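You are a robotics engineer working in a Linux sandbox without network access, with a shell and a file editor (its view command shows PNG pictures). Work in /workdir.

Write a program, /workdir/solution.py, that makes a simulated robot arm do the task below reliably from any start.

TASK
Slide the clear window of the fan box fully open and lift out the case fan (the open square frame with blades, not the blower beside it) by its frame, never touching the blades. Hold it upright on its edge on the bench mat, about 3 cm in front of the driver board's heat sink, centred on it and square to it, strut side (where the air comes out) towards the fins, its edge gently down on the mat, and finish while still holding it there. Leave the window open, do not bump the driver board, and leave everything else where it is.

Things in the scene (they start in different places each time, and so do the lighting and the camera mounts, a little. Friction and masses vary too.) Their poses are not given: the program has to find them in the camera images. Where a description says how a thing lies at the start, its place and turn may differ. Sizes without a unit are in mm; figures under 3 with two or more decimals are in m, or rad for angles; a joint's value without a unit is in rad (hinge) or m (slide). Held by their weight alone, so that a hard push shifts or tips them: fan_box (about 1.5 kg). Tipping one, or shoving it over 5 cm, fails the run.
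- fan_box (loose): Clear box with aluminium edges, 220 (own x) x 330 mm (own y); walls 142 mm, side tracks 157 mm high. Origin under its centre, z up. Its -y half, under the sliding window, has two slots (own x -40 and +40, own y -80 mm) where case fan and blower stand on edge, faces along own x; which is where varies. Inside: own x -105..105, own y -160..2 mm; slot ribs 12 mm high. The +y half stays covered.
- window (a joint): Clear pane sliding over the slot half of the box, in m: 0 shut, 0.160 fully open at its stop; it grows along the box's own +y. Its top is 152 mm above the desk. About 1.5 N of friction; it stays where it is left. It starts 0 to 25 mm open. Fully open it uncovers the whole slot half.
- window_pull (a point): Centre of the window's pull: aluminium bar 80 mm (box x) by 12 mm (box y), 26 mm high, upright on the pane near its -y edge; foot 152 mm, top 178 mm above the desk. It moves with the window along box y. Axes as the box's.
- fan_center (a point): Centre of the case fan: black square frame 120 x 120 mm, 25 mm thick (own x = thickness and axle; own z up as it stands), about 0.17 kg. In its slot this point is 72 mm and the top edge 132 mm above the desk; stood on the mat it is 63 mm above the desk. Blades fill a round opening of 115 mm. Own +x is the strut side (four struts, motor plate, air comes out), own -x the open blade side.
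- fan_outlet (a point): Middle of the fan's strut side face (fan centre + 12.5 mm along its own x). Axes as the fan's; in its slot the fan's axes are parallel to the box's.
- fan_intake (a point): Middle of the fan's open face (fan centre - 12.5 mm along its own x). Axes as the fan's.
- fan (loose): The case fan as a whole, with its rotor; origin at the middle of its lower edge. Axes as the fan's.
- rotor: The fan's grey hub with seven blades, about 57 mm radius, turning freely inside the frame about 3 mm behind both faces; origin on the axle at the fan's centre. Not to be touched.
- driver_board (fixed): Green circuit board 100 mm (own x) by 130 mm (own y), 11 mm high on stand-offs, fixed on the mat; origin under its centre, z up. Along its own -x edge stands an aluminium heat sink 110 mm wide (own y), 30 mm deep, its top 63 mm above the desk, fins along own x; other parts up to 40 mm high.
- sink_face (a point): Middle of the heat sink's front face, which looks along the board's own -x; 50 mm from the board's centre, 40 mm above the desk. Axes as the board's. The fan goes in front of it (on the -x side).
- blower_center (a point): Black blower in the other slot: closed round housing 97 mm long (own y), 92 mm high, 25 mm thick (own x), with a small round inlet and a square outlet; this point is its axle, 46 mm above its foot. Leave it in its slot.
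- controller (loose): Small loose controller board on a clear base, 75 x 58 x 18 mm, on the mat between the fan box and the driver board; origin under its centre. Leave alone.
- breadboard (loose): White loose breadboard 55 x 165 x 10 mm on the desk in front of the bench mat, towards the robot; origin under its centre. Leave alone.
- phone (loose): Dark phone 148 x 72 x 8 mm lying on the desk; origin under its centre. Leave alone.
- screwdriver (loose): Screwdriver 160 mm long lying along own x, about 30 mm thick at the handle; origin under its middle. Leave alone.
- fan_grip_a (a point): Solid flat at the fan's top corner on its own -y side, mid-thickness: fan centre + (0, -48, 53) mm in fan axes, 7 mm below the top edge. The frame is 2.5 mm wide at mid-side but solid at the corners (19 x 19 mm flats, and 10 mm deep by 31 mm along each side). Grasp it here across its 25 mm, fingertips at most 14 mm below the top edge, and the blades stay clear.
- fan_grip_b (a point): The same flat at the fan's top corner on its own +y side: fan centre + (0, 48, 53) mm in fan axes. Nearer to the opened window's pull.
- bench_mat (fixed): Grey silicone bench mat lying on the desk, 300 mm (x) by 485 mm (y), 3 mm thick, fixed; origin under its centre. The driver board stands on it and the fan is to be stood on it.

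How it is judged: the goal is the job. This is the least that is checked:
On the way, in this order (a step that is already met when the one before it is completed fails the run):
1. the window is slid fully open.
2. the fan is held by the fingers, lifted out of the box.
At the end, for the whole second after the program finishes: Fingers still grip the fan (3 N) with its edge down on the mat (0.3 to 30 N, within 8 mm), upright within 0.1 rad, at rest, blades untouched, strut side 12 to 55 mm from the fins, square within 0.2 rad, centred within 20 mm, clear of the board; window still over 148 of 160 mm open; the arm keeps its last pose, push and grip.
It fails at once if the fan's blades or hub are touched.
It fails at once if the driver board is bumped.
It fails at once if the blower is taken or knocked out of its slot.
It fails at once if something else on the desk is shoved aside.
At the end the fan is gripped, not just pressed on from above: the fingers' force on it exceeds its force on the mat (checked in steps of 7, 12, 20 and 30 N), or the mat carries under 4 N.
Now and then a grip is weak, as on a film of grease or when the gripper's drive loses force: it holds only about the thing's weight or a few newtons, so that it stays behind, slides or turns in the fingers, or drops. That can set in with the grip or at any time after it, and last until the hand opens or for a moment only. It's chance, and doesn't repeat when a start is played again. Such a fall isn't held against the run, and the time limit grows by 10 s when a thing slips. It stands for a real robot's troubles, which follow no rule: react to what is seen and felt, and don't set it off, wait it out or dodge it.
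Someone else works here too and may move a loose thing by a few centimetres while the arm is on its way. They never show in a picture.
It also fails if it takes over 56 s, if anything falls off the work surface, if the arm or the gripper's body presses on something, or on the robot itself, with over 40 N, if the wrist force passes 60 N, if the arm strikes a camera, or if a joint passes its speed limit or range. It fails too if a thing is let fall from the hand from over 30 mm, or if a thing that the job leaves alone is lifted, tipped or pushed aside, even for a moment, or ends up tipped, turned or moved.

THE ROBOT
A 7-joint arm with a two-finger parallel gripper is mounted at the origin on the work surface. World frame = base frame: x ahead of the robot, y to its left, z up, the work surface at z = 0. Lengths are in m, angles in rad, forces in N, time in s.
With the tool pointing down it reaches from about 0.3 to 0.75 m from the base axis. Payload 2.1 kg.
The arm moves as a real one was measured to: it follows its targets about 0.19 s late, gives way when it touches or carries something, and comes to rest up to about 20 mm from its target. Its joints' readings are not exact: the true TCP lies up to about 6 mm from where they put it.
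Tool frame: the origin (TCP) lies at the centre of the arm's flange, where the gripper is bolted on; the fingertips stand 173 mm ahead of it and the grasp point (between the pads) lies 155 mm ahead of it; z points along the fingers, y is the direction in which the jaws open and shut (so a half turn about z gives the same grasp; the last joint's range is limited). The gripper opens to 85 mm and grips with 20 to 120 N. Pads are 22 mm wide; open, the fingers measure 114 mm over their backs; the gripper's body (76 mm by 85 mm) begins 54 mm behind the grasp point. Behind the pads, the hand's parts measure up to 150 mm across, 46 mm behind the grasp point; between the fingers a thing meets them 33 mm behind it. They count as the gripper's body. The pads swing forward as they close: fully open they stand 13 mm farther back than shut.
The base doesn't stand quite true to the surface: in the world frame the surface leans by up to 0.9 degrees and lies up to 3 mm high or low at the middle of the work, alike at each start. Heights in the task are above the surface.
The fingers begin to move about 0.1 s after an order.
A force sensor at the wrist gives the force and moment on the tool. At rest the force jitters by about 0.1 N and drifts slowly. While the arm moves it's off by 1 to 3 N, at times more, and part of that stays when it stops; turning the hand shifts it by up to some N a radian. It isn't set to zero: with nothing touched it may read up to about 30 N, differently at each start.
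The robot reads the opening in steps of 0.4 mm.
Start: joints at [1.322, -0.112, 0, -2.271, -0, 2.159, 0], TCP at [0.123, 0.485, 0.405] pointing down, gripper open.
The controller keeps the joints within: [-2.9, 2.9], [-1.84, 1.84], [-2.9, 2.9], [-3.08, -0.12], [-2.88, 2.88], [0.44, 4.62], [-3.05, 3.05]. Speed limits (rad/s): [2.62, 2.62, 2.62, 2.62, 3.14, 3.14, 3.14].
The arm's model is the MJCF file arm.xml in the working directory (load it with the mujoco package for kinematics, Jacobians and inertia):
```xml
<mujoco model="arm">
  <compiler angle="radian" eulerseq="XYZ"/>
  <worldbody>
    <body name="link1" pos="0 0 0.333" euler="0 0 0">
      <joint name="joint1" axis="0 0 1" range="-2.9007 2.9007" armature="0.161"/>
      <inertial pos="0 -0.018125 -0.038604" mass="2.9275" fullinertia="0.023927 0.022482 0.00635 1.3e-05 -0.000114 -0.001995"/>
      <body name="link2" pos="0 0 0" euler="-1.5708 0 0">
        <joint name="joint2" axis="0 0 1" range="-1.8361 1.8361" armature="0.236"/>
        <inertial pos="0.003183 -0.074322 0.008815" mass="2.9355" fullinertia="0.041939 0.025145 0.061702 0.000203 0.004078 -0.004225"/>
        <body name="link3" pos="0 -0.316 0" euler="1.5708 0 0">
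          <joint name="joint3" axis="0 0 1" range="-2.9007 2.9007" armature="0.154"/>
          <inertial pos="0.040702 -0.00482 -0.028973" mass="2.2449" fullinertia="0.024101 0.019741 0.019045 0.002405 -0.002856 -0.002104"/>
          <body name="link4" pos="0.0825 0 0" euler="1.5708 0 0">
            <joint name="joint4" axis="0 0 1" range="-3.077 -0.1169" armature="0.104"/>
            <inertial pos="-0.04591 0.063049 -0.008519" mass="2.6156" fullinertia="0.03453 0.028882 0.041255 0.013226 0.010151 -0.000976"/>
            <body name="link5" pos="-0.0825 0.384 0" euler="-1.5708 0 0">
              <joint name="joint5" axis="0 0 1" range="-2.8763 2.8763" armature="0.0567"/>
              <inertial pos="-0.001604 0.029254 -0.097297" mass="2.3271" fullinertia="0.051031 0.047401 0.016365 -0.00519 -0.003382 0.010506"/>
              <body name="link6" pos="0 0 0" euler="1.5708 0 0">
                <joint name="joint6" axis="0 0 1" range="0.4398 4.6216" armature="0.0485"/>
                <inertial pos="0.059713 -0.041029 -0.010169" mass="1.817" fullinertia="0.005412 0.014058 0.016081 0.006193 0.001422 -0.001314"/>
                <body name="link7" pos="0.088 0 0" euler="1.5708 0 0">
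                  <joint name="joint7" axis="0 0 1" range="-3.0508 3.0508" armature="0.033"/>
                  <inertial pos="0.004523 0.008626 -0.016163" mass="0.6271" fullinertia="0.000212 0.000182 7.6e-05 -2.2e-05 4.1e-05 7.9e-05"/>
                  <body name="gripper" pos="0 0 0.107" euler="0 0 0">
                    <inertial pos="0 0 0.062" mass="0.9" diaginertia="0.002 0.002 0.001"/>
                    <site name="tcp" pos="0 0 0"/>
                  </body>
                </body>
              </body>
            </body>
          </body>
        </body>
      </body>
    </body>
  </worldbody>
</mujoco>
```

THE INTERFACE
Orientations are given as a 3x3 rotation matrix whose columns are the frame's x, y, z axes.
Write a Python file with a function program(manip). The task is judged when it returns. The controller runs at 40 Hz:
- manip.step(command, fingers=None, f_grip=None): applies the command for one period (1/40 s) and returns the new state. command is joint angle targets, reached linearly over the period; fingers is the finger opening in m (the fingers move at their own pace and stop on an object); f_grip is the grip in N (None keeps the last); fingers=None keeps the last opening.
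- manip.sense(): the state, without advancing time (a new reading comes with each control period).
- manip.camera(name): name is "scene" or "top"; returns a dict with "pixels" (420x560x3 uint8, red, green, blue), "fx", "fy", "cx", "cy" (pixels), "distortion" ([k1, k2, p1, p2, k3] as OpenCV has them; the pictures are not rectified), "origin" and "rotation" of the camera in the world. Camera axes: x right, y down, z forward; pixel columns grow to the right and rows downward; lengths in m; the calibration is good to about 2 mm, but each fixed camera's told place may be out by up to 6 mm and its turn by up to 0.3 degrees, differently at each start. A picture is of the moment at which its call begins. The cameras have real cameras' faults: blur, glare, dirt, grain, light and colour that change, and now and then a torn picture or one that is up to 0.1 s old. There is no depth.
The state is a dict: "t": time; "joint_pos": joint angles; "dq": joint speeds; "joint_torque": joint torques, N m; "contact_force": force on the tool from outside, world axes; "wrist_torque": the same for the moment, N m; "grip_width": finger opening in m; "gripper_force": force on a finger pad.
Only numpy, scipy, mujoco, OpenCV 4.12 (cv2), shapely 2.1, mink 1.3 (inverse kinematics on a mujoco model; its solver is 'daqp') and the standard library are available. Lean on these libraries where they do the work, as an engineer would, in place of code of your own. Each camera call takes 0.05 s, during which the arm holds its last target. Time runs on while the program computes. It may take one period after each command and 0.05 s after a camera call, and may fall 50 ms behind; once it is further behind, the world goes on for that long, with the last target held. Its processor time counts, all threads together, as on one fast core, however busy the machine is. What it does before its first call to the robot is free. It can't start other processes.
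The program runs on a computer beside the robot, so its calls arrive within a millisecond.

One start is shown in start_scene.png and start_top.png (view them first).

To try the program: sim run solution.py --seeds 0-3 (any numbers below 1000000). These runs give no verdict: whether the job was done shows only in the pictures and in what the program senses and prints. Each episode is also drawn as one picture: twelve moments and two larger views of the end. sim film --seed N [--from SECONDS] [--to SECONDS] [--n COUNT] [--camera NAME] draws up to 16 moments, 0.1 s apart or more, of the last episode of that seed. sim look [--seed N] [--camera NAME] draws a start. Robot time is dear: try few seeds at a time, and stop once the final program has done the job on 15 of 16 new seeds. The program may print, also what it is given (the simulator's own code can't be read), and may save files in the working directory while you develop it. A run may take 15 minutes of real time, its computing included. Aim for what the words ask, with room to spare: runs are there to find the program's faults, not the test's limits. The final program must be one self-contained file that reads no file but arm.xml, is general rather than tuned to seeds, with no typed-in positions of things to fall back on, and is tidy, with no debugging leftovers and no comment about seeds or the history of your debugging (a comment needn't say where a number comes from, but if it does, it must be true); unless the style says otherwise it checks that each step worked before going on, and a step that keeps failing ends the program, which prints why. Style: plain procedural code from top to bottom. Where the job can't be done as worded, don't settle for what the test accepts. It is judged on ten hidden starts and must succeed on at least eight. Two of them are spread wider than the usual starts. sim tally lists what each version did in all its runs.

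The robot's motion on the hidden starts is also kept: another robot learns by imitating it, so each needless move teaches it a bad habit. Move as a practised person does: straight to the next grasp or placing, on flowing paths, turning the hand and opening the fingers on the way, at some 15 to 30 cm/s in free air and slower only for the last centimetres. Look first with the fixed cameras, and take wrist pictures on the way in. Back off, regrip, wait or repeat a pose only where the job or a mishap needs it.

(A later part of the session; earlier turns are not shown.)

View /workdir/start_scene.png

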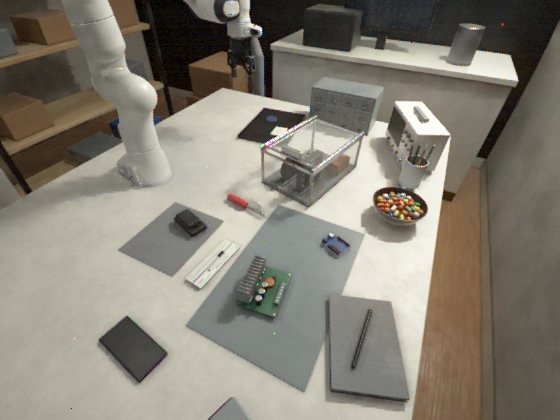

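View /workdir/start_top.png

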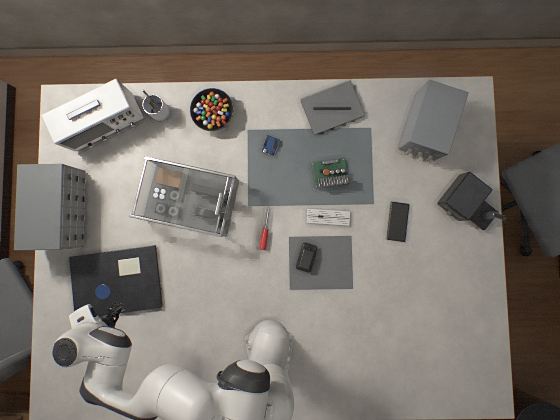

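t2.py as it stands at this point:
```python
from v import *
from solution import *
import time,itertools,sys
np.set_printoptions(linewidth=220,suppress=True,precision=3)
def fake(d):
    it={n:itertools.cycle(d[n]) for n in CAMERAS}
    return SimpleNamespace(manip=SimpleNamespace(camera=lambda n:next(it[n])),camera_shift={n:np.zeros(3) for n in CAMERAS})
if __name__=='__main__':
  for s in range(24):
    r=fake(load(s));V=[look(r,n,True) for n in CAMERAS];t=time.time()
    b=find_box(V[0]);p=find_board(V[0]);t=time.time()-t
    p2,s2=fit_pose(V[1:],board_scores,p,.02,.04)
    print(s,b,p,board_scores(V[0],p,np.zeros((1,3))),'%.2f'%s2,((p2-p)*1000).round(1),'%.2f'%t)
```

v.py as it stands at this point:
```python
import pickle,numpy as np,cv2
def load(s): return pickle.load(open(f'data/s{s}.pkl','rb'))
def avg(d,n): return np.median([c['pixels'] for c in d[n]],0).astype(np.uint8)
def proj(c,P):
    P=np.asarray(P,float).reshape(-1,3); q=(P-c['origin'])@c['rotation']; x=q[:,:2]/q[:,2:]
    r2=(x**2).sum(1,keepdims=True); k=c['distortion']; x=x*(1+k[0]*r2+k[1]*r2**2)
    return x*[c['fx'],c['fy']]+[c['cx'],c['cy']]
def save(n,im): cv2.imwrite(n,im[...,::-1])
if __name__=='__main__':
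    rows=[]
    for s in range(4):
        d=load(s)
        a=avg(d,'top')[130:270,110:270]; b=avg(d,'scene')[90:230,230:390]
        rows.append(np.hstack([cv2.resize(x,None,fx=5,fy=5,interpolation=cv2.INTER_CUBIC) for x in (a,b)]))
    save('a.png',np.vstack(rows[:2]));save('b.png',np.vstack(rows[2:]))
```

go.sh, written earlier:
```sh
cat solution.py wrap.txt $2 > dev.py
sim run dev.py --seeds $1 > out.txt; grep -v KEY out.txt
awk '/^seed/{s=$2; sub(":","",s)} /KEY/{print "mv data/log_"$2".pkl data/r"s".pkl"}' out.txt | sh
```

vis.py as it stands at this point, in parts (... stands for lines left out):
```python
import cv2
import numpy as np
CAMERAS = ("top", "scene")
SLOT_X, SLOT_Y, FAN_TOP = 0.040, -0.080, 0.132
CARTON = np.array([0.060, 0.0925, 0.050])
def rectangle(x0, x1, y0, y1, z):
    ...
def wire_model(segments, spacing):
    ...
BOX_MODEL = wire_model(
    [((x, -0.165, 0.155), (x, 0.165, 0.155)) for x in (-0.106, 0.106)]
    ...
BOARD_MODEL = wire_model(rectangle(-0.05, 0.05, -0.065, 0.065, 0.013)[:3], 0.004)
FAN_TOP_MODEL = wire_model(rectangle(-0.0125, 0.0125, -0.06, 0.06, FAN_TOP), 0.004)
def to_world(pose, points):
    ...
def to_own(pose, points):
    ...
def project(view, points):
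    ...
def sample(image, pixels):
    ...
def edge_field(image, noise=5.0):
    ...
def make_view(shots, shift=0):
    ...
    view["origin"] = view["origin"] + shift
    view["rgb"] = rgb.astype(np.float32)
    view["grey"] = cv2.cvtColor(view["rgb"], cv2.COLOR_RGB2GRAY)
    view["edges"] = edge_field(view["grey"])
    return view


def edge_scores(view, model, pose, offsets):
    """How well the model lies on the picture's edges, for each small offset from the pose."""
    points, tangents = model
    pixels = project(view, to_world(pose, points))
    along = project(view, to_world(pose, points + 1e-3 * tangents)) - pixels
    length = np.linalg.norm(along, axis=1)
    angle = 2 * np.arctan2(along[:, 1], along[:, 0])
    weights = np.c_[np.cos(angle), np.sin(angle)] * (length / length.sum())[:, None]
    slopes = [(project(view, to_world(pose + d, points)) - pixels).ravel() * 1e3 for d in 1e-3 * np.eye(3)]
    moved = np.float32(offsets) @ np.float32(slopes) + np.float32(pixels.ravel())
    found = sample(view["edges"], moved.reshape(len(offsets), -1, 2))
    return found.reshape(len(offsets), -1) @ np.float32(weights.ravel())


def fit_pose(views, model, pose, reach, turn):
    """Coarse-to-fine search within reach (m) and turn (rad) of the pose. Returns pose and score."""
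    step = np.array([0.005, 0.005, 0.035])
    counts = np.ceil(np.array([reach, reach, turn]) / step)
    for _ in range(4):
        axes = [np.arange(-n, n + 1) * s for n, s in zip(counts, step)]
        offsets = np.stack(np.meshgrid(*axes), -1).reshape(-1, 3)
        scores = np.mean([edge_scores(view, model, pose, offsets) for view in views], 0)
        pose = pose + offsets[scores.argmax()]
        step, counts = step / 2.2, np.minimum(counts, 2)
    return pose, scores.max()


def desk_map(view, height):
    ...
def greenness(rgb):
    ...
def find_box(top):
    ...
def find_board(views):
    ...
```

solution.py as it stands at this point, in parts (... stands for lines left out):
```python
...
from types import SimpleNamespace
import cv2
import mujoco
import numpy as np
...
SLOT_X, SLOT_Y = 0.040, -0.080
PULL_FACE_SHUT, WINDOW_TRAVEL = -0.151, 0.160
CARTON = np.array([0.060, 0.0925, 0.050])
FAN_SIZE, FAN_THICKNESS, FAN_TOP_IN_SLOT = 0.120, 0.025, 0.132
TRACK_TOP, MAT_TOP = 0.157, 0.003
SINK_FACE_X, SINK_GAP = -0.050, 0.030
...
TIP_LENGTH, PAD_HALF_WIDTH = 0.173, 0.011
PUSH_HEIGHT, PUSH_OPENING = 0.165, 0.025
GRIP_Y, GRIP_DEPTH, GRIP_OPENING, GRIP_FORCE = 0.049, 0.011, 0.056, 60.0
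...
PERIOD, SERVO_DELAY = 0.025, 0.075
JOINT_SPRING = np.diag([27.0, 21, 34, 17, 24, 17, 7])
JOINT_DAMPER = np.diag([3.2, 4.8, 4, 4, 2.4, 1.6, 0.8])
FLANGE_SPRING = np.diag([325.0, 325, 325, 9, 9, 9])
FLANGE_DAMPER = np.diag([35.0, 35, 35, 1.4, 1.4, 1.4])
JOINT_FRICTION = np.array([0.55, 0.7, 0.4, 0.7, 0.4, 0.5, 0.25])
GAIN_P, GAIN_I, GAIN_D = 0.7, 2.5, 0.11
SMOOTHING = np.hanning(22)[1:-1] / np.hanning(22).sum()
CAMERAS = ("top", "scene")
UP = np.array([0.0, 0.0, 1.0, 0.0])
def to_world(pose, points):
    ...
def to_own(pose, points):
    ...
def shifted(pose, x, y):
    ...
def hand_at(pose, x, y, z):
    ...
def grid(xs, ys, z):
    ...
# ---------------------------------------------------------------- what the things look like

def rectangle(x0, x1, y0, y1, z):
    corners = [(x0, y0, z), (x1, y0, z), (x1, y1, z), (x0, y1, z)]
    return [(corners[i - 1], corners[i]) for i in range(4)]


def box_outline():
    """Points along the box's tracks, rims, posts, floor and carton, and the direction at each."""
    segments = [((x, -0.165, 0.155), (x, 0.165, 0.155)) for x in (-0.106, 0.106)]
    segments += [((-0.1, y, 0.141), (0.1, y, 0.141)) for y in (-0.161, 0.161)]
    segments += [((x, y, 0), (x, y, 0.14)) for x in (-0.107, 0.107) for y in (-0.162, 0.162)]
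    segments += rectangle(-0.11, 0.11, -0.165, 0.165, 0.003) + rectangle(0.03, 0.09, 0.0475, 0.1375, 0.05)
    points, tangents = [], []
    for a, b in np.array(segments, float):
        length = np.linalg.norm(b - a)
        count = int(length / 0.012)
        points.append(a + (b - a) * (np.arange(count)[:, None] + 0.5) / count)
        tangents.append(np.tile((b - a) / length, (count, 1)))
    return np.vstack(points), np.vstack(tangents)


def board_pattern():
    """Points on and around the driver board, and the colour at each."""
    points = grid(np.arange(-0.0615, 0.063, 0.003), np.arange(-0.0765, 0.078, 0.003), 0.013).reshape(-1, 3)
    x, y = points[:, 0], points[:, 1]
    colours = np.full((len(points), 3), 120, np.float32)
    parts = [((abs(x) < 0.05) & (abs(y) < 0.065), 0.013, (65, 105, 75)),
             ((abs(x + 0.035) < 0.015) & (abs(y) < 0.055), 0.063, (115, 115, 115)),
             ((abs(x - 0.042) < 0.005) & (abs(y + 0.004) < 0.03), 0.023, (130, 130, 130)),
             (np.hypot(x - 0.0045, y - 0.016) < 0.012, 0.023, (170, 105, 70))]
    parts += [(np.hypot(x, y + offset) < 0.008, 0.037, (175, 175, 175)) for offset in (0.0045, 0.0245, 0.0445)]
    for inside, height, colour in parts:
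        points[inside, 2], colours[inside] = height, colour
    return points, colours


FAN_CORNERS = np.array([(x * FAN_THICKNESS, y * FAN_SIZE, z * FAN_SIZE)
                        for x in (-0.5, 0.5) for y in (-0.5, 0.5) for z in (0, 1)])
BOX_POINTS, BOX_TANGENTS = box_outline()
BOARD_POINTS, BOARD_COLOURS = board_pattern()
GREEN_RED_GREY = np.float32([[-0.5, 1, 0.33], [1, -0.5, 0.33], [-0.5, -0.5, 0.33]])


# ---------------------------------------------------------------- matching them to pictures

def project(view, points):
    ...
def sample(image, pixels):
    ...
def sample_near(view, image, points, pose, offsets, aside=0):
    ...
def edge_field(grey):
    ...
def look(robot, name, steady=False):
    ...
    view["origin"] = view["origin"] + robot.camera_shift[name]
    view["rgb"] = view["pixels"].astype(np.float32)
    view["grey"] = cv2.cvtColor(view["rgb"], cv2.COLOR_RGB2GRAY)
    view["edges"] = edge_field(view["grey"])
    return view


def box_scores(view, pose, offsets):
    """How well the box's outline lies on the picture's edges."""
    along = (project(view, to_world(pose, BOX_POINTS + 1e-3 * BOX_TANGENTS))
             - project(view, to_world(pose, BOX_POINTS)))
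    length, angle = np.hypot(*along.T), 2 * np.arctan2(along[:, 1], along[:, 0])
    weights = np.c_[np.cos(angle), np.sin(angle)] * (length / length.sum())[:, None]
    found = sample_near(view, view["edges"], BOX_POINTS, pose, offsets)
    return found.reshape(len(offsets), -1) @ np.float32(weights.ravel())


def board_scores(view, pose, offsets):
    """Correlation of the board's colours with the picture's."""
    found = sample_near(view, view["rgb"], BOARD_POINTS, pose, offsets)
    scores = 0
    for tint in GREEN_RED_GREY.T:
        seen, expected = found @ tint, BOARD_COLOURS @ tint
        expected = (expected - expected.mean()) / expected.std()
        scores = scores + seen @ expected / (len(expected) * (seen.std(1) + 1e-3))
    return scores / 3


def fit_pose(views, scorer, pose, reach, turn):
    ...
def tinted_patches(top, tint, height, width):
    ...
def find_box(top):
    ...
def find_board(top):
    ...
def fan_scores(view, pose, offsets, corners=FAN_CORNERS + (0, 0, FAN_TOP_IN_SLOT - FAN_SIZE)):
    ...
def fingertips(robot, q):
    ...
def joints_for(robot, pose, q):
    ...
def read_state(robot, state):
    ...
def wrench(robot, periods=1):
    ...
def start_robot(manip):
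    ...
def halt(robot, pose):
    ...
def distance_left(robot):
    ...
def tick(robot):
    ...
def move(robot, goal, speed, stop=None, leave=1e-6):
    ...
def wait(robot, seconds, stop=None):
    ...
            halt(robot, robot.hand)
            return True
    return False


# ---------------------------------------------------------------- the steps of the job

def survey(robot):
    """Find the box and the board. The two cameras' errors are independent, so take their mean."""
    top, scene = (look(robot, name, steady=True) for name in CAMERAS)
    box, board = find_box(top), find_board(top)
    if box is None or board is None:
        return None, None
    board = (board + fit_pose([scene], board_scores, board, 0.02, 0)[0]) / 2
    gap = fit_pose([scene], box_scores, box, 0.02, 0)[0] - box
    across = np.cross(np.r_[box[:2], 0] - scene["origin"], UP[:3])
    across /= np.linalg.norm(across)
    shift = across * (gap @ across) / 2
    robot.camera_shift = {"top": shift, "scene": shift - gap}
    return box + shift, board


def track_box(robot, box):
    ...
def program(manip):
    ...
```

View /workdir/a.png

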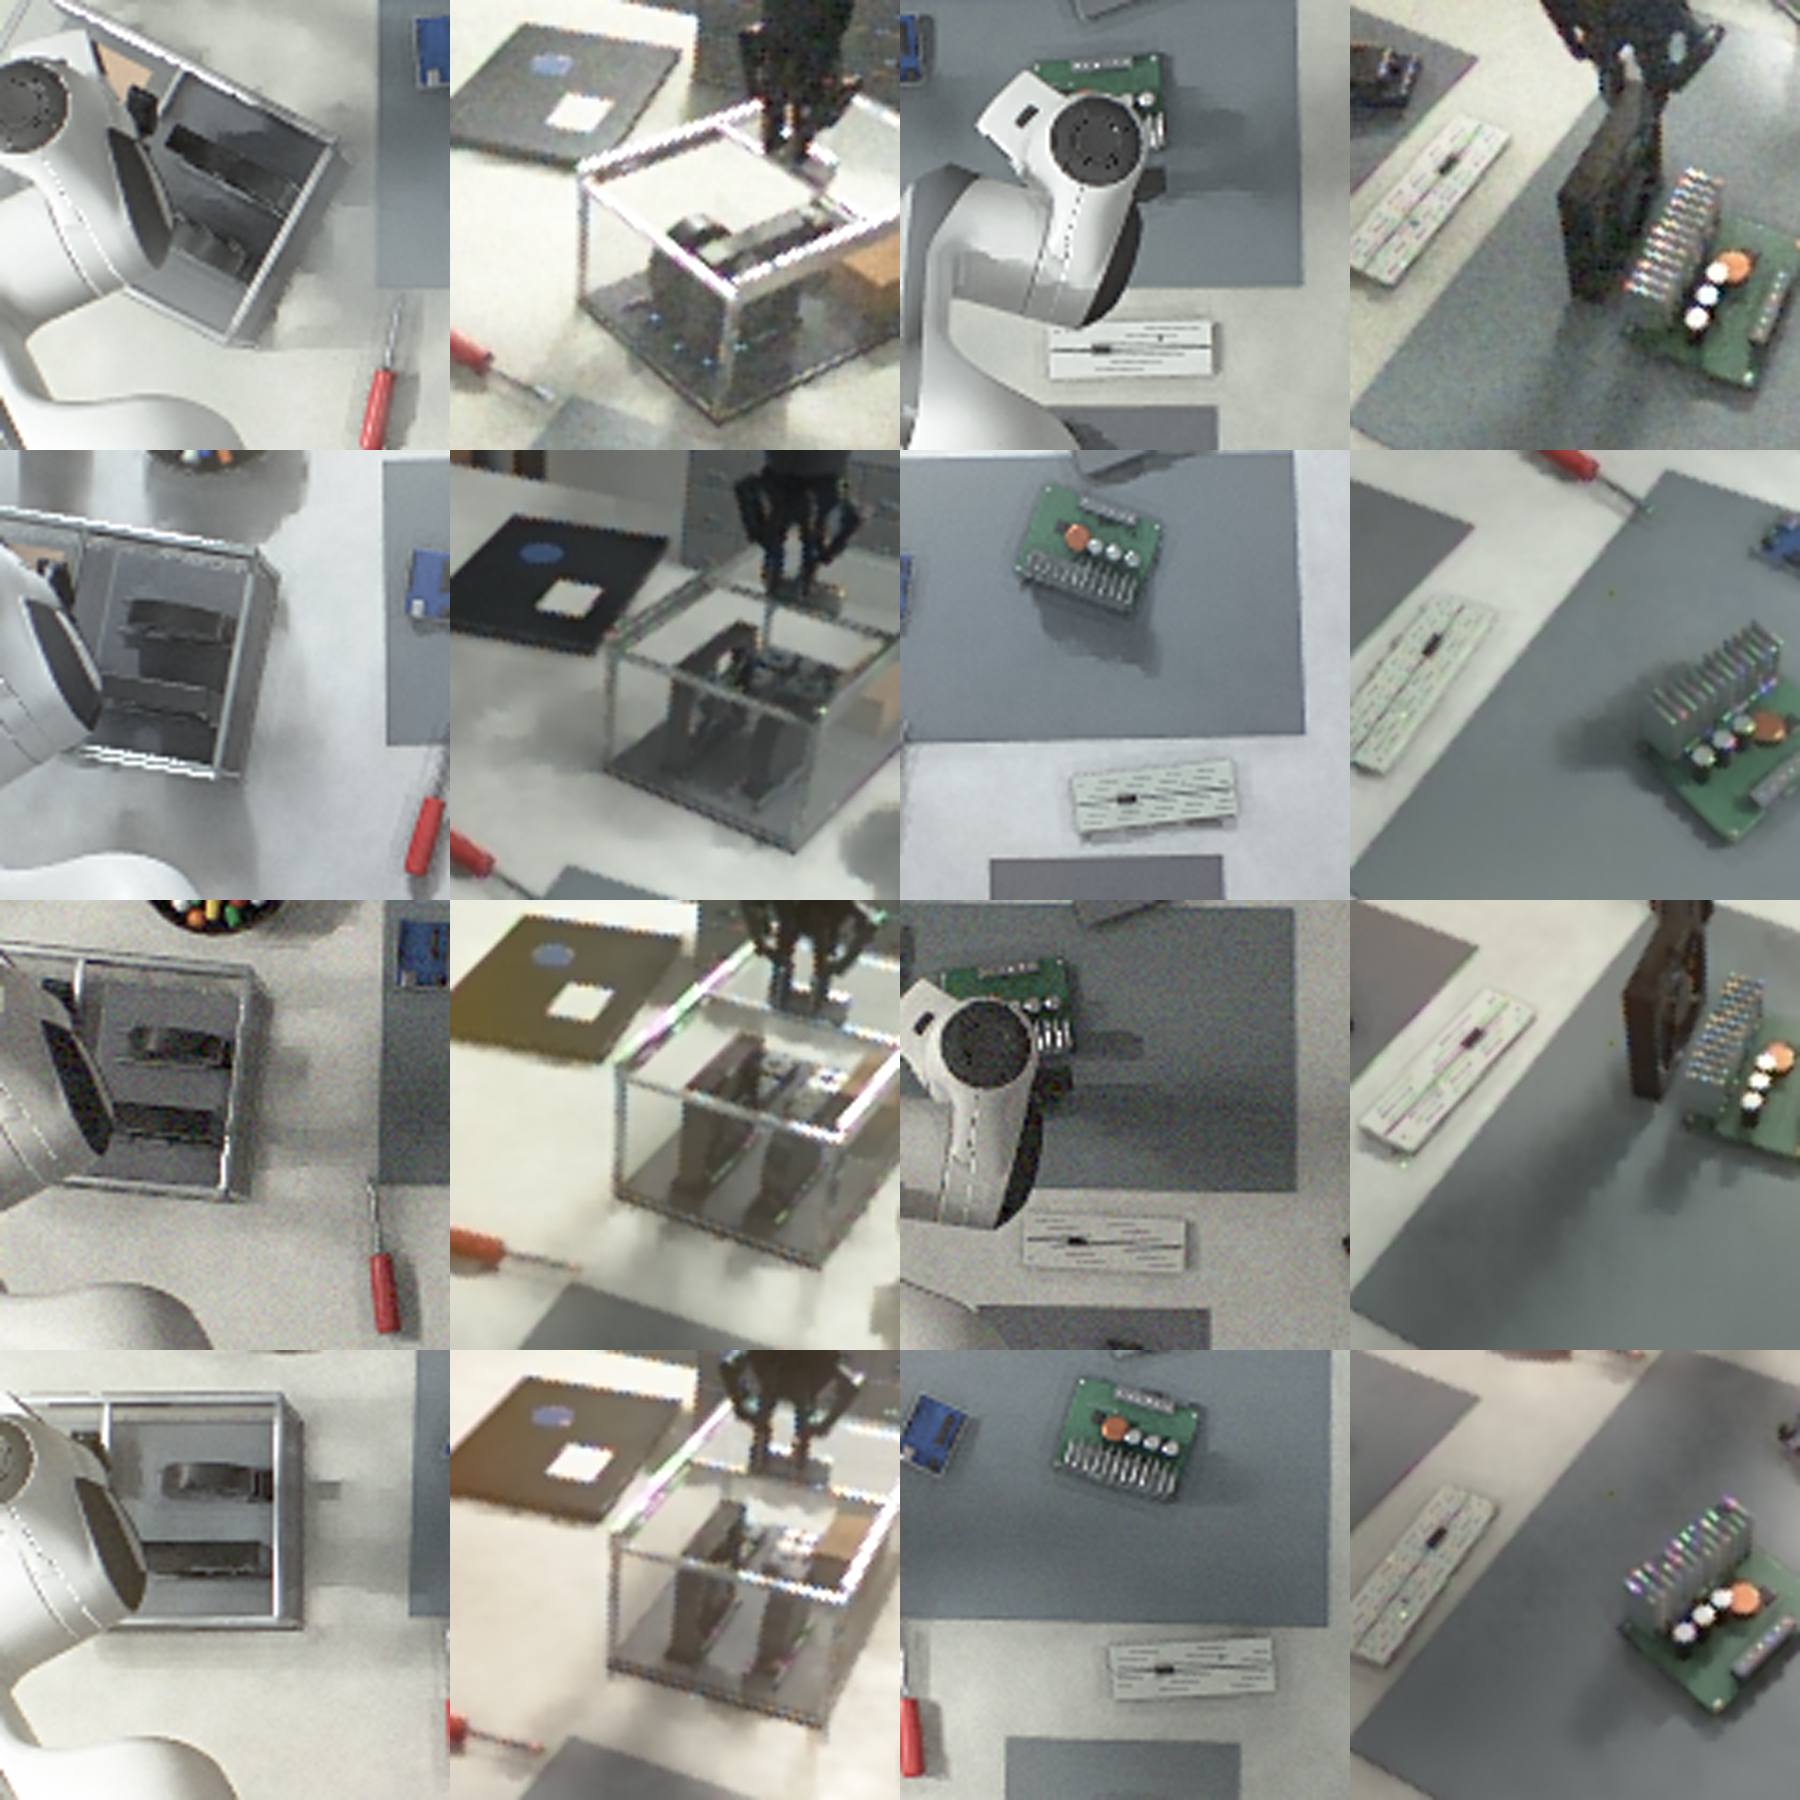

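```bash
cd /workdir; cat > t3.py <<'E'
from t2 import *
import solution as S
lab=np.array([1 if c=='+' else -1 for c in '+---+--++++++--+++-+----'])
def wm(segments,sp):
    P,T=[],[]
    for a,b in np.array(segments,float):
        L=np.linalg.norm(b-a);n=max(2,int(L/sp));P.append(a+(b-a)*(np.arange(n)[:,None]+.5)/n);T.append(np.tile((b-a)/L,(n,1)))
    return np.vstack(P),np.vstack(T)
def es(v,M,p,o=np.zeros((1,3))):
    k=S.BOX_POINTS,S.BOX_TANGENTS;S.BOX_POINTS,S.BOX_TANGENTS=M;r=box_scores(v,p,o);S.BOX_POINTS,S.BOX_TANGENTS=k;return r
D=[]
for s in range(24):
    r=fake(load(s));V=[look(r,n,True) for n in CAMERAS];b=find_box(V[0]);D.append((V,b,fit_pose(V[1:],box_scores,b,.02,0)[0]))
def carton(v,b):
    g=grid(np.arange(.015,.105,.001),np.arange(.03,.155,.001),.05);o=sample(v['rgb'],project(v,to_world(b,g)))@[1,0,-1]
    lo,hi=np.percentile(o,[20,80]);w=np.clip((o-lo)/(hi-lo)*2-.5,0,1);return (g[...,:2]*w[...,None]).sum((0,1))/w.sum()
if __name__=='__main__':
  for rails in [(.106,),(.102,.110),(.101,.111),(.100,.112)]:
    seg=[((k*x,-.165,.156),(k*x,.165,.156)) for k in(-1,1) for x in rails]+[((-0.1, y, 0.141), (0.1, y, 0.141)) for y in (-0.161, 0.161)]+rectangle(-0.11, 0.11, -0.165, 0.165, 0.003)
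    for nm,sg in(('all',seg),('nolong',seg[:-4]+seg[-3::2])):
      M=wm(sg+rectangle(0.03, 0.09, 0.0475, 0.1375, 0.05),.008)
      B=[fit_pose(V[:1],lambda v,p,o:es(v,M,p,o),b,.005,.04)[0] for V,b,_ in D];C=np.array([carton(d[0][0],b) for d,b in zip(D,B)])*1000
      dy=np.array([fit_pose(d[0][1:],box_scores,d[2],.005,.04)[0][2]-b[2] for d,b in zip(D,B)])
      print(rails,nm,C.mean(0),C.std(0),np.ptp(C,axis=0),dy.mean().round(3),dy.std().round(3))
  F=[]
  for V,b,b2 in D:
    f=[]
    for x in(-.04,.04):
        g=sample(V[0]['grey'],project(V[0],to_world(shifted(b,x,-.08),grid(np.linspace(-.006,.006,5),np.arange(-.03,.052,.002),.132)))).mean(0)
        M1=wm([((k*.0125,.03,.132),(k*.0125,.06,.132)) for k in(-1,1)]+[((-.0125,.06,.132),(.0125,.06,.132))]*2,.003)
        M2=wm([((k*.0125,y,.08),(k*.0125,y,.132)) for k,y in((-1,-.06),(1,-.06),(1,.06))]+rectangle(-.0125,.0125,-.06,.06,.132),.003)
        n=grid([-.002,0,.002],[-.002,0,.002],0).reshape(-1,3)
        f.append([-np.log(g.std()+.5),es(V[0],M1,shifted(b,x,-.08),n).max(),es(V[1],M2,shifted(b2,x,-.08),n).max()])
    F.append(np.diff(f,axis=0)[0])
  print(np.c_[np.arange(24),lab,np.array(F)*lab[:,None]])
E
OMP_NUM_THREADS=1 python t3.py
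cat > t4.py <<'E'
from t2 import *
r=SimpleNamespace(model=mujoco.MjModel.from_xml_path('arm.xml'));r.data=mujoco.MjData(r.model)
for s in(0,2):
    L=pickle.load(open(f'data/r{s}.pkl','rb'))['steps'];T=np.array([l['t'] for l in L]);X=[];Y=[]
    for l in L:
        p,R,Jt,Jf=fingertips(r,l['joint_pos']);v=Jf@l['dq'];X.append([v[:3]@R[:,0],v[3:]@R[:,1],v[2]]);Y.append([l['wrist_torque']@R[:,1],(l['wrist_torque']-L[0]['wrist_torque'])@R[:,1],l['contact_force'][2]])
    X=np.array(X);Y=np.array(Y);n=6
    A=(X[n:]-X[:-n])/(T[n:]-T[:-n])[:,None];w=np.r_[.5,np.ones(n-1),.5]/n;Yb=np.array([np.convolve(y,w,'valid') for y in Y.T]).T;t=T[n:]
    for a,b in((.5,2.2),(5.4,6.5),(8,11.3)):
        k=(t>a)&(t<b);Z=np.c_[A[k],np.ones(k.sum())];c=np.linalg.lstsq(Z,Yb[k],rcond=None)[0];print(s,a,c.T.ravel(),(Z@c-Yb[k]).std(0),abs(Z@c-Yb[k]).max(0))
E
python t4.py
```

```text
(0.106,) all [58.823 91.714] [2.392 1.518] [8.666 5.012] 0.009 0.015
(0.106,) nolong [59.36  91.653] [1.925 1.559] [8.605 5.689] 0.007 0.017
(0.102, 0.11) all [59.051 91.784] [1.445 1.454] [6.004 4.813] 0.01 0.013
(0.102, 0.11) nolong [59.792 91.742] [1.936 1.41 ] [7.725 5.224] 0.008 0.013
(0.101, 0.111) all [59.27  91.646] [1.431 1.464] [5.558 5.091] 0.009 0.012
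(0.101, 0.111) nolong [59.573 91.65 ] [1.494 1.434] [6.697 4.778] 0.008 0.012
(0.1, 0.112) all [59.493 91.692] [1.362 1.469] [5.383 4.658] 0.009 0.012
(0.1, 0.112) nolong [59.765 91.736] [1.531 1.451] [7.343 5.046] 0.008 0.013
[[ 0.     1.     2.177  0.211  0.237]
 [ 1.    -1.     2.413  0.207  0.218]
 [ 2.    -1.     2.256  0.113  0.003]
 [ 3.    -1.     2.621  0.381 -0.041]
 [ 4.     1.     2.249  0.112  0.22 ]
 [ 5.    -1.     1.429  0.09   0.138]
 [ 6.    -1.     2.023  0.256  0.105]
 [ 7.     1.     2.292  0.165  0.34 ]
 [ 8.     1.     2.162  0.137  0.237]
 [ 9.     1.     1.598  0.177  0.257]
 [10.     1.     2.231 -0.011  0.199]
 [11.     1.     0.982  0.127  0.109]
 [12.     1.     1.599  0.146  0.109]
 [13.    -1.     1.21   0.168  0.144]
 [14.    -1.     1.558  0.127  0.182]
 [15.     1.     1.474  0.15   0.152]
 [16.     1.     2.052  0.113  0.16 ]
 [17.     1.     1.781  0.144  0.364]
 [18.    -1.     2.55   0.2    0.207]
 [19.     1.     1.861  0.169  0.209]
 [20.    -1.     1.416  0.179  0.102]
 [21.    -1.     1.937  0.079  0.198]
 [22.    -1.     1.63   0.057 -0.027]
 [23.    -1.     1.468  0.066  0.171]]
0 0.5 [ -0.136  -0.007   0.012   0.414  -0.194  -0.005  -0.021  -0.019  -0.417  -0.033  -0.884 -20.986] [0.002 0.012 0.23 ] [0.003 0.022 0.563]
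0 5.4 [ -0.136  -0.012   0.008   0.406  -0.131  -0.013   0.007  -0.066  -0.497   0.317  -1.586 -20.61 ] [0.002 0.002 0.189] [0.005 0.006 0.394]
0 8 [ -0.247  -0.002  -0.039   0.402  -0.17   -0.035   0.024   0.045  -0.22    0.334  -1.689 -22.767] [0.041 0.022 0.323] [0.083 0.059 0.694]
2 0.5 [ -0.177  -0.003  -0.042   0.049  -0.229  -0.001  -0.074  -0.034  -0.832   0.001  -1.199 -17.996] [0.005 0.013 0.509] [0.015 0.032 1.079]
2 5.4 [ -0.121  -0.011  -0.003   0.044  -0.128  -0.01   -0.003  -0.06   -0.384   0.04   -1.366 -17.77 ] [0.003 0.003 0.095] [0.005 0.005 0.308]
2 8 [ -0.204  -0.017  -0.      0.087  -0.224  -0.005  -0.02   -0.058  -0.117   0.285  -1.68  -19.643] [0.009 0.025 0.33 ] [0.025 0.067 0.888]
```

```bash
cd /workdir; python - <<'E'
s=open('solution.py').read()
a=s.index('def box_outline');b=s.index('def board_pattern')
s=s[:a]+'''def outline(segments, spacing):
    """Points along straight edges, and the edge's direction at each."""
    points, tangents = [], []
    for a, b in np.array(segments, float):
        length = np.linalg.norm(b - a)
        count = int(length / spacing)
        points.append(a + (b - a) * (np.arange(count)[:, None] + 0.5) / count)
        tangents.append(np.tile((b - a) / length, (count, 1)))
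    return np.vstack(points), np.vstack(tangents)


'''+s[b:]
s=s.replace('BOX_POINTS, BOX_TANGENTS = box_outline()\n','''BOX_OUTLINE = outline(
    [((x, -0.165, 0.156), (x, 0.165, 0.156)) for x in (-0.111, -0.101, 0.101, 0.111)]  # tracks
    + [((-0.1, y, 0.141), (0.1, y, 0.141)) for y in (-0.161, 0.161)]  # rims
    + [((x, y, 0), (x, y, 0.14)) for x in (-0.107, 0.107) for y in (-0.162, 0.162)]  # posts
    + rectangle(-0.11, 0.11, -0.165, 0.165, 0.003)  # floor
    + rectangle(0.03, 0.09, 0.047, 0.137, 0.05), 0.013)  # carton
FAN_OUTLINE = outline(
    rectangle(-0.0125, 0.0125, -0.06, 0.06, FAN_TOP_IN_SLOT)
    + [((x, y, 0.08), (x, y, FAN_TOP_IN_SLOT)) for x, y in ((-0.0125, -0.06), (0.0125, -0.06), (0.0125, 0.06))], 0.003)
''')
a=s.index('def box_scores');b=s.index('def board_scores')
s=s[:a]+'''def edge_scores(view, pose, offsets, edges=BOX_OUTLINE):
    """How well an outline lies on the picture's edges."""
    points, tangents = edges
    along = project(view, to_world(pose, points + 1e-3 * tangents)) - project(view, to_world(pose, points))
    length, angle = np.hypot(*along.T), 2 * np.arctan2(along[:, 1], along[:, 0])
    weights = np.c_[np.cos(angle), np.sin(angle)] * (length / length.sum())[:, None]
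    found = sample_near(view, view["edges"], points, pose, offsets)
    return found.reshape(len(offsets), -1) @ np.float32(weights.ravel())


'''+s[b:]
s=s.replace('box_scores','edge_scores')
s=s[:s.index('def survey')]+'''def fan_likeness(top, scene, slot):
    """The fan has a flat, evenly shaded top and straight edges; the round blower has neither."""
    strip = to_world(slot, grid(np.linspace(-0.006, 0.006, 5), np.arange(-0.03, 0.052, 0.002), FAN_TOP_IN_SLOT))
    shading = sample(top["grey"], project(top, strip)).mean(0).std()
    nudges = grid([-0.002, 0, 0.002], [-0.002, 0, 0.002], 0).reshape(-1, 3)
    return 4 * edge_scores(scene, slot, nudges, FAN_OUTLINE).max() - np.log(shading + 0.5)


def survey(robot):
    """Find the box, the fan's slot and the board. Where the cameras disagree, take the middle."""
    top, scene = (look(robot, name, steady=True) for name in CAMERAS)
    box, board = find_box(top), find_board(top)
    if box is None or board is None:
        return None
    box_gap = fit_pose([scene], edge_scores, box, 0.025, 0)[0] - box
    board_gap = fit_pose([scene], board_scores, board, 0.02, 0)[0] - board
    shift = (box_gap + board_gap) / 4
    robot.camera_shift = {"top": shift, "scene": shift - box_gap}
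    top["origin"] += shift
    scene["origin"] += shift - box_gap
    box = box + shift
    slot_x = max((-SLOT_X, SLOT_X), key=lambda x: fan_likeness(top, scene, shifted(box, x, SLOT_Y)))
    return box, slot_x, board + board_gap / 2


def track_box(robot, box):
    """Look again, without stopping, in case the box has been moved."""
    views = []
    for name in CAMERAS:
        wait(robot, 2 * PERIOD)
        views.append(look(robot, name))
    return fit_pose(views, edge_scores, box, 0.05, 0.16)[0]


def program(manip):
    np.set_printoptions(precision=4, suppress=True)
    robot = start_robot(manip)
    box, slot_x, board = survey(robot)
    print("box", box, slot_x, "board", board)
    robot.opening = PUSH_OPENING
    y0 = PULL_FACE_SHUT - PAD_HALF_WIDTH
    move(robot, hand_at(box, 0, y0 - 0.02, 0.215), 0.28, leave=0.06)
    robot.speed = 0.18
    box = track_box(robot, box)
    print("box", box)
    move(robot, hand_at(box, 0, y0 - 0.02, 0.215), 0.18)
    move(robot, hand_at(box, 0, y0 - 0.02, PUSH_HEIGHT), 0.1)
    free = wrench(robot, 8)
    across = to_world((0, 0, box[2]), (1, 0, 0))
    push = lambda k: -(robot.wrenches[k] - free)[3:] @ across / 0.28
    move(robot, hand_at(box, 0, y0 + 0.025, PUSH_HEIGHT), 0.07)
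    move(robot, hand_at(box, 0, y0 + WINDOW_TRAVEL - 0.022, PUSH_HEIGHT), 0.14)
    move(robot, hand_at(box, 0, y0 + WINDOW_TRAVEL + 0.025, PUSH_HEIGHT), 0.03,
         stop=lambda: push(-1) > min(push(-k) for k in range(2, 10)) + 1.3)
    print("stop at", to_own(box, robot.hand[:3]), push(-1), push(-8))
    at = robot.hand.copy()
    robot.goal, robot.speed = hand_at(at[[0, 1, 3]], 0, -0.012, PUSH_HEIGHT), 0.04
    box = track_box(robot, box)
    err = to_own(box, at[:3])[1] - (y0 + WINDOW_TRAVEL)
    print("box", box, "err", err)
    if abs(err) > 0.02:
        return
    fan = shifted(box, slot_x, SLOT_Y + err)
    robot.opening = GRIP_OPENING
    z = FAN_TOP_IN_SLOT - GRIP_DEPTH
    move(robot, hand_at(fan, 0, GRIP_Y, PUSH_HEIGHT - 0.005), 0.12)
    move(robot, hand_at(fan, 0, GRIP_Y, z), 0.08)
    wait(robot, 0.4)
    robot.opening = 0.0
    wait(robot, 0.4)
    print("width", robot.state["grip_width"], robot.state["gripper_force"], wrench(robot, 2) - robot.wrenches[-12])
    move(robot, hand_at(fan, 0, GRIP_Y, z + 0.025), 0.06)
    move(robot, hand_at(fan, 0, GRIP_Y, z + 0.17), 0.22)
    spot = shifted(board, SINK_FACE_X - SINK_GAP - FAN_THICKNESS / 2, 0)
    zm = MAT_TOP + FAN_SIZE - GRIP_DEPTH
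    move(robot, hand_at(spot, 0, GRIP_Y, zm + 0.15), 0.25)
    free = wrench(robot, 8)
    if not move(robot, hand_at(spot, 0, GRIP_Y, zm + 0.015), 0.15, stop=lambda: wrench(robot)[2] - free[2] > 4):
        move(robot, hand_at(spot, 0, GRIP_Y, zm + 0.006), 0.02)
        free = wrench(robot, 4)
        move(robot, hand_at(spot, 0, GRIP_Y, zm - 0.02), 0.02, stop=lambda: wrench(robot)[2] - free[2] > 2.5)
    print("touch", robot.hand[2] - zm, robot.state["grip_width"], robot.state["gripper_force"])
    wait(robot, 0.3)
    print(wrench(robot) - free)
'''
open('solution.py','w').write(s)
E
sh go.sh 4-13 | grep -v drawn; cat > pe.py <<'E'
from v import *
import sys
ims=[]
for s in sys.argv[1:]:
    g=pickle.load(open(f'data/r{s}.pkl','rb'));P=g['pics'];c=P[-1][2];im=np.median([P[k][2]['pixels'] for k in(-1,-3,-5)],0)
    u,w=proj(c,g['steps'][-1]['tip'][0]+[.03,-.05,-.06])[0].astype(int)
    x=cv2.resize((255*(im[max(0,w-55):w+55,u-55:u+55]/255)**.6).astype(np.uint8),(440,440),interpolation=cv2.INTER_CUBIC);cv2.putText(x,s,(5,25),0,.9,(255,0,0),2);ims.append(x)
while len(ims)%4: ims.append(ims[0]*0)
save('a.png',np.vstack([np.hstack(ims[i:i+4]) for i in range(0,len(ims),4)]))
E
python pe.py 0 2 $(seq 4 13)
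```

View /workdir/a.png

```text
seed 4: ran (14.57 s, 0.17 s of it while the program computed)
  peaks (forces smoothed over 0.04 s; joint_speed as a share of its limit): {'wrist_N': 3.66, 'joint_speed': 0.26}
  printed:
    box [0.5737 0.2734 0.1734] 0.04 board [ 0.6822 -0.1211  0.1334]
    box [0.5743 0.2734 0.1784]
    stop at [ 0.0004 -0.0096  0.1652] 4.111080109410735 1.6472896419033694
    box [0.5731 0.2734 0.1784] err -0.007786306378914122
    width 0.023232 59.78926805588344 [ 0.2254  0.6858  1.4273  0.1948 -0.0546  0.0022]
    touch 0.0010304762100748072 0.023232 60.161740807816386
    [-0.6253 -0.3566  3.2568 -0.111   0.3173 -0.0207]
seed 5: ran (14.56 s, 0.13 s of it while the program computed)
  peaks (forces smoothed over 0.04 s; joint_speed as a share of its limit): {'wrist_N': 3.78, 'joint_speed': 0.26}
  printed:
    box [0.514  0.2758 0.0934] -0.04 board [ 0.6885 -0.1741 -0.2166]
    box [0.5134 0.2764 0.0884]
    stop at [ 0.0002 -0.0097  0.1654] 3.046809050188036 1.6081922448842858
    box [0.5128 0.277  0.0934] err -0.008419845635402542
    width 0.023232 60.16505472463905 [ 0.0329  0.1563  0.7415  0.0367 -0.0628  0.0138]
    touch -8.91185940196243e-05 0.023232 60.147515032258525
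    [-0.1792  0.1279  2.9461 -0.0713  0.1627 -0.0415]
seed 6: ran (14.37 s, 0.25 s of it while the program computed)
  peaks (forces smoothed over 0.04 s; joint_speed as a share of its limit): {'wrist_N': 3.9, 'joint_speed': 0.25}
  printed:
    box [0.5097 0.3663 0.0334] -0.04 board [ 0.5996 -0.1004 -0.4266]
    box [0.5097 0.3663 0.0384]
    stop at [ 0.0004 -0.0081  0.1648] 5.6236503622224 1.6913782076214738
    box [0.5091 0.3657 0.0384] err -0.005462959267532301
    width 0.023232 60.285259458760265 [-0.1866  0.2344  1.021   0.1627 -0.0447 -0.    ]
    touch 0.0008141580656383235 0.023232 60.353906874661334
    [ 0.0949  0.2989  3.1711 -0.0378  0.0452 -0.0085]
seed 7: ran (14.77 s, 0.12 s of it while the program computed)
  peaks (forces smoothed over 0.04 s; joint_speed as a share of its limit): {'wrist_N': 4.13, 'joint_speed': 0.25}
  printed:
    box [0.5209 0.321  0.0434] 0.04 board [ 0.6452 -0.185   0.1534]
    box [0.5215 0.321  0.0484]
    stop at [ 0.0005 -0.0064  0.1651] 4.461104382019294 1.4786973302383963
    box [0.5209 0.3197 0.0484] err -0.003194420334401704
    width 0.023232 62.03853277838789 [ 0.1325  0.373   0.5607  0.1422 -0.0908 -0.0003]
    touch 0.0008135397652532378 0.023232 63.07557457621442
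    [-0.3883  0.244   3.3983 -0.0341  0.231  -0.0169]
seed 8: ran (14.62 s, 0.12 s of it while the program computed)
  peaks (forces smoothed over 0.04 s; joint_speed as a share of its limit): {'wrist_N': 4.17, 'joint_speed': 0.24}
  printed:
    box [0.5505 0.2787 0.0034] 0.04 board [ 0.6627 -0.1365 -0.3066]
    box [0.5505 0.2787 0.0184]
    stop at [ 0.0003 -0.0018  0.165 ] 5.99688813349808 1.546975199387775
    box [0.5505 0.2794 0.0084] err -0.0004380915702852568
    width 0.023232 60.995582677423954 [-0.3581  0.1109  0.3539  0.1293 -0.0165  0.0199]
    touch 0.0007809879689209681 0.023232 61.4744894569958
    [-0.4059 -0.1547  4.3004 -0.1285  0.2567 -0.0251]
seed 9: ran (14.68 s, 0.16 s of it while the program computed)
  peaks (forces smoothed over 0.04 s; joint_speed as a share of its limit): {'wrist_N': 3.92, 'joint_speed': 0.24}
  printed:
    box [ 0.5944  0.2969 -0.0566] 0.04 board [ 0.6805 -0.2196 -0.2666]
    box [ 0.5938  0.2963 -0.0466]
    stop at [ 0.0002 -0.01    0.1649] 3.682978039528797 1.7290905351108168
    box [ 0.5931  0.2975 -0.0466] err -0.009229458763482105
    width 0.02288 60.455718871671706 [ 0.2834  0.6407  1.1875  0.1793 -0.0708  0.0005]
    touch 0.003914154596362088 0.02288 62.2968421963742
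    [-0.6248 -0.0241  2.3327 -0.1201  0.1782 -0.0371]
seed 10: ran (14.26 s, 0.08 s of it while the program computed)
  peaks (forces smoothed over 0.04 s; joint_speed as a share of its limit): {'wrist_N': 4.03, 'joint_speed': 0.23}
  printed:
    box [ 0.596   0.2797 -0.2066] 0.04 board [ 0.69   -0.1334 -0.3716]
    box [ 0.5966  0.2797 -0.2016]
    stop at [ 0.0007 -0.0082  0.1649] 3.1390275506345566 1.6319967936350035
    box [ 0.5966  0.2797 -0.2166] err -0.006172616140407769
    width 0.023232 59.83179790651775 [ 0.3912  0.2218  0.8454  0.0931 -0.0663  0.0091]
    touch 0.0009221601072892244 0.023232 59.61145522676816
    [ 0.0856 -0.0747  3.4752 -0.1754  0.1414 -0.0381]
seed 11: ran (14.49 s, 0.09 s of it while the program computed)
  peaks (forces smoothed over 0.04 s; joint_speed as a share of its limit): {'wrist_N': 4.59, 'joint_speed': 0.25}
  printed:
    box [ 0.4931  0.3857 -0.4316] 0.04 board [ 0.5896 -0.1511 -0.0266]
    box [ 0.4937  0.3857 -0.4316]
    stop at [-0.0007  0.0007  0.1648] 4.286732765042548 1.7070154928850227
    box [ 0.4931  0.3839 -0.4516] err 0.004675451547608022
    width 0.023232 58.972752290574135 [ 0.6945  0.2495  1.1781  0.0753 -0.2883  0.0746]
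    touch 0.0006307551385686255 0.023232 58.98466611107324
    [-1.1471  0.3316  3.4346  0.0629  0.3286 -0.0047]
seed 12: ran (14.6 s, 0.1 s of it while the program computed)
  peaks (forces smoothed over 0.04 s; joint_speed as a share of its limit): {'wrist_N': 3.75, 'joint_speed': 0.34}
  printed:
    box [ 0.607   0.3437 -0.1216] 0.04 board [ 0.6733 -0.1412 -0.1716]
    box [ 0.607   0.3431 -0.1216]
    stop at [-0.0007 -0.0068  0.1646] 2.9944144510651403 1.5957535367018634
    box [ 0.607   0.3456 -0.1166] err -0.007272171433294325
    width 0.02288 61.475071739405394 [-0.4082 -0.1277  0.4637  0.0594  0.0131  0.003 ]
    touch 0.0015024405398738755 0.02288 61.38651257380843
    [-0.8138 -0.0985  3.7585 -0.1704  0.3157 -0.021 ]
seed 13: ran (14.84 s, 0.09 s of it while the program computed)
  peaks (forces smoothed over 0.04 s; joint_speed as a share of its limit): {'wrist_N': 3.48, 'joint_speed': 0.23}
  printed:
    box [ 0.5731  0.2757 -0.1266] -0.04 board [ 0.6631 -0.2657 -0.1366]
    box [ 0.5731  0.2757 -0.1266]
    stop at [ 0.0001 -0.0088  0.1649] 4.812239546784406 1.7269474479493023
    box [ 0.5731  0.275  -0.1316] err -0.006137662012553027
    width 0.023232 60.17542762798257 [0.1012 0.0541 0.5121 0.0624 0.0028 0.0072]
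    touch 0.0012540806463089 0.023232 59.96438760543242
    [-0.2234  0.2209  3.2229 -0.0829  0.0621 -0.0153]
10 run
```

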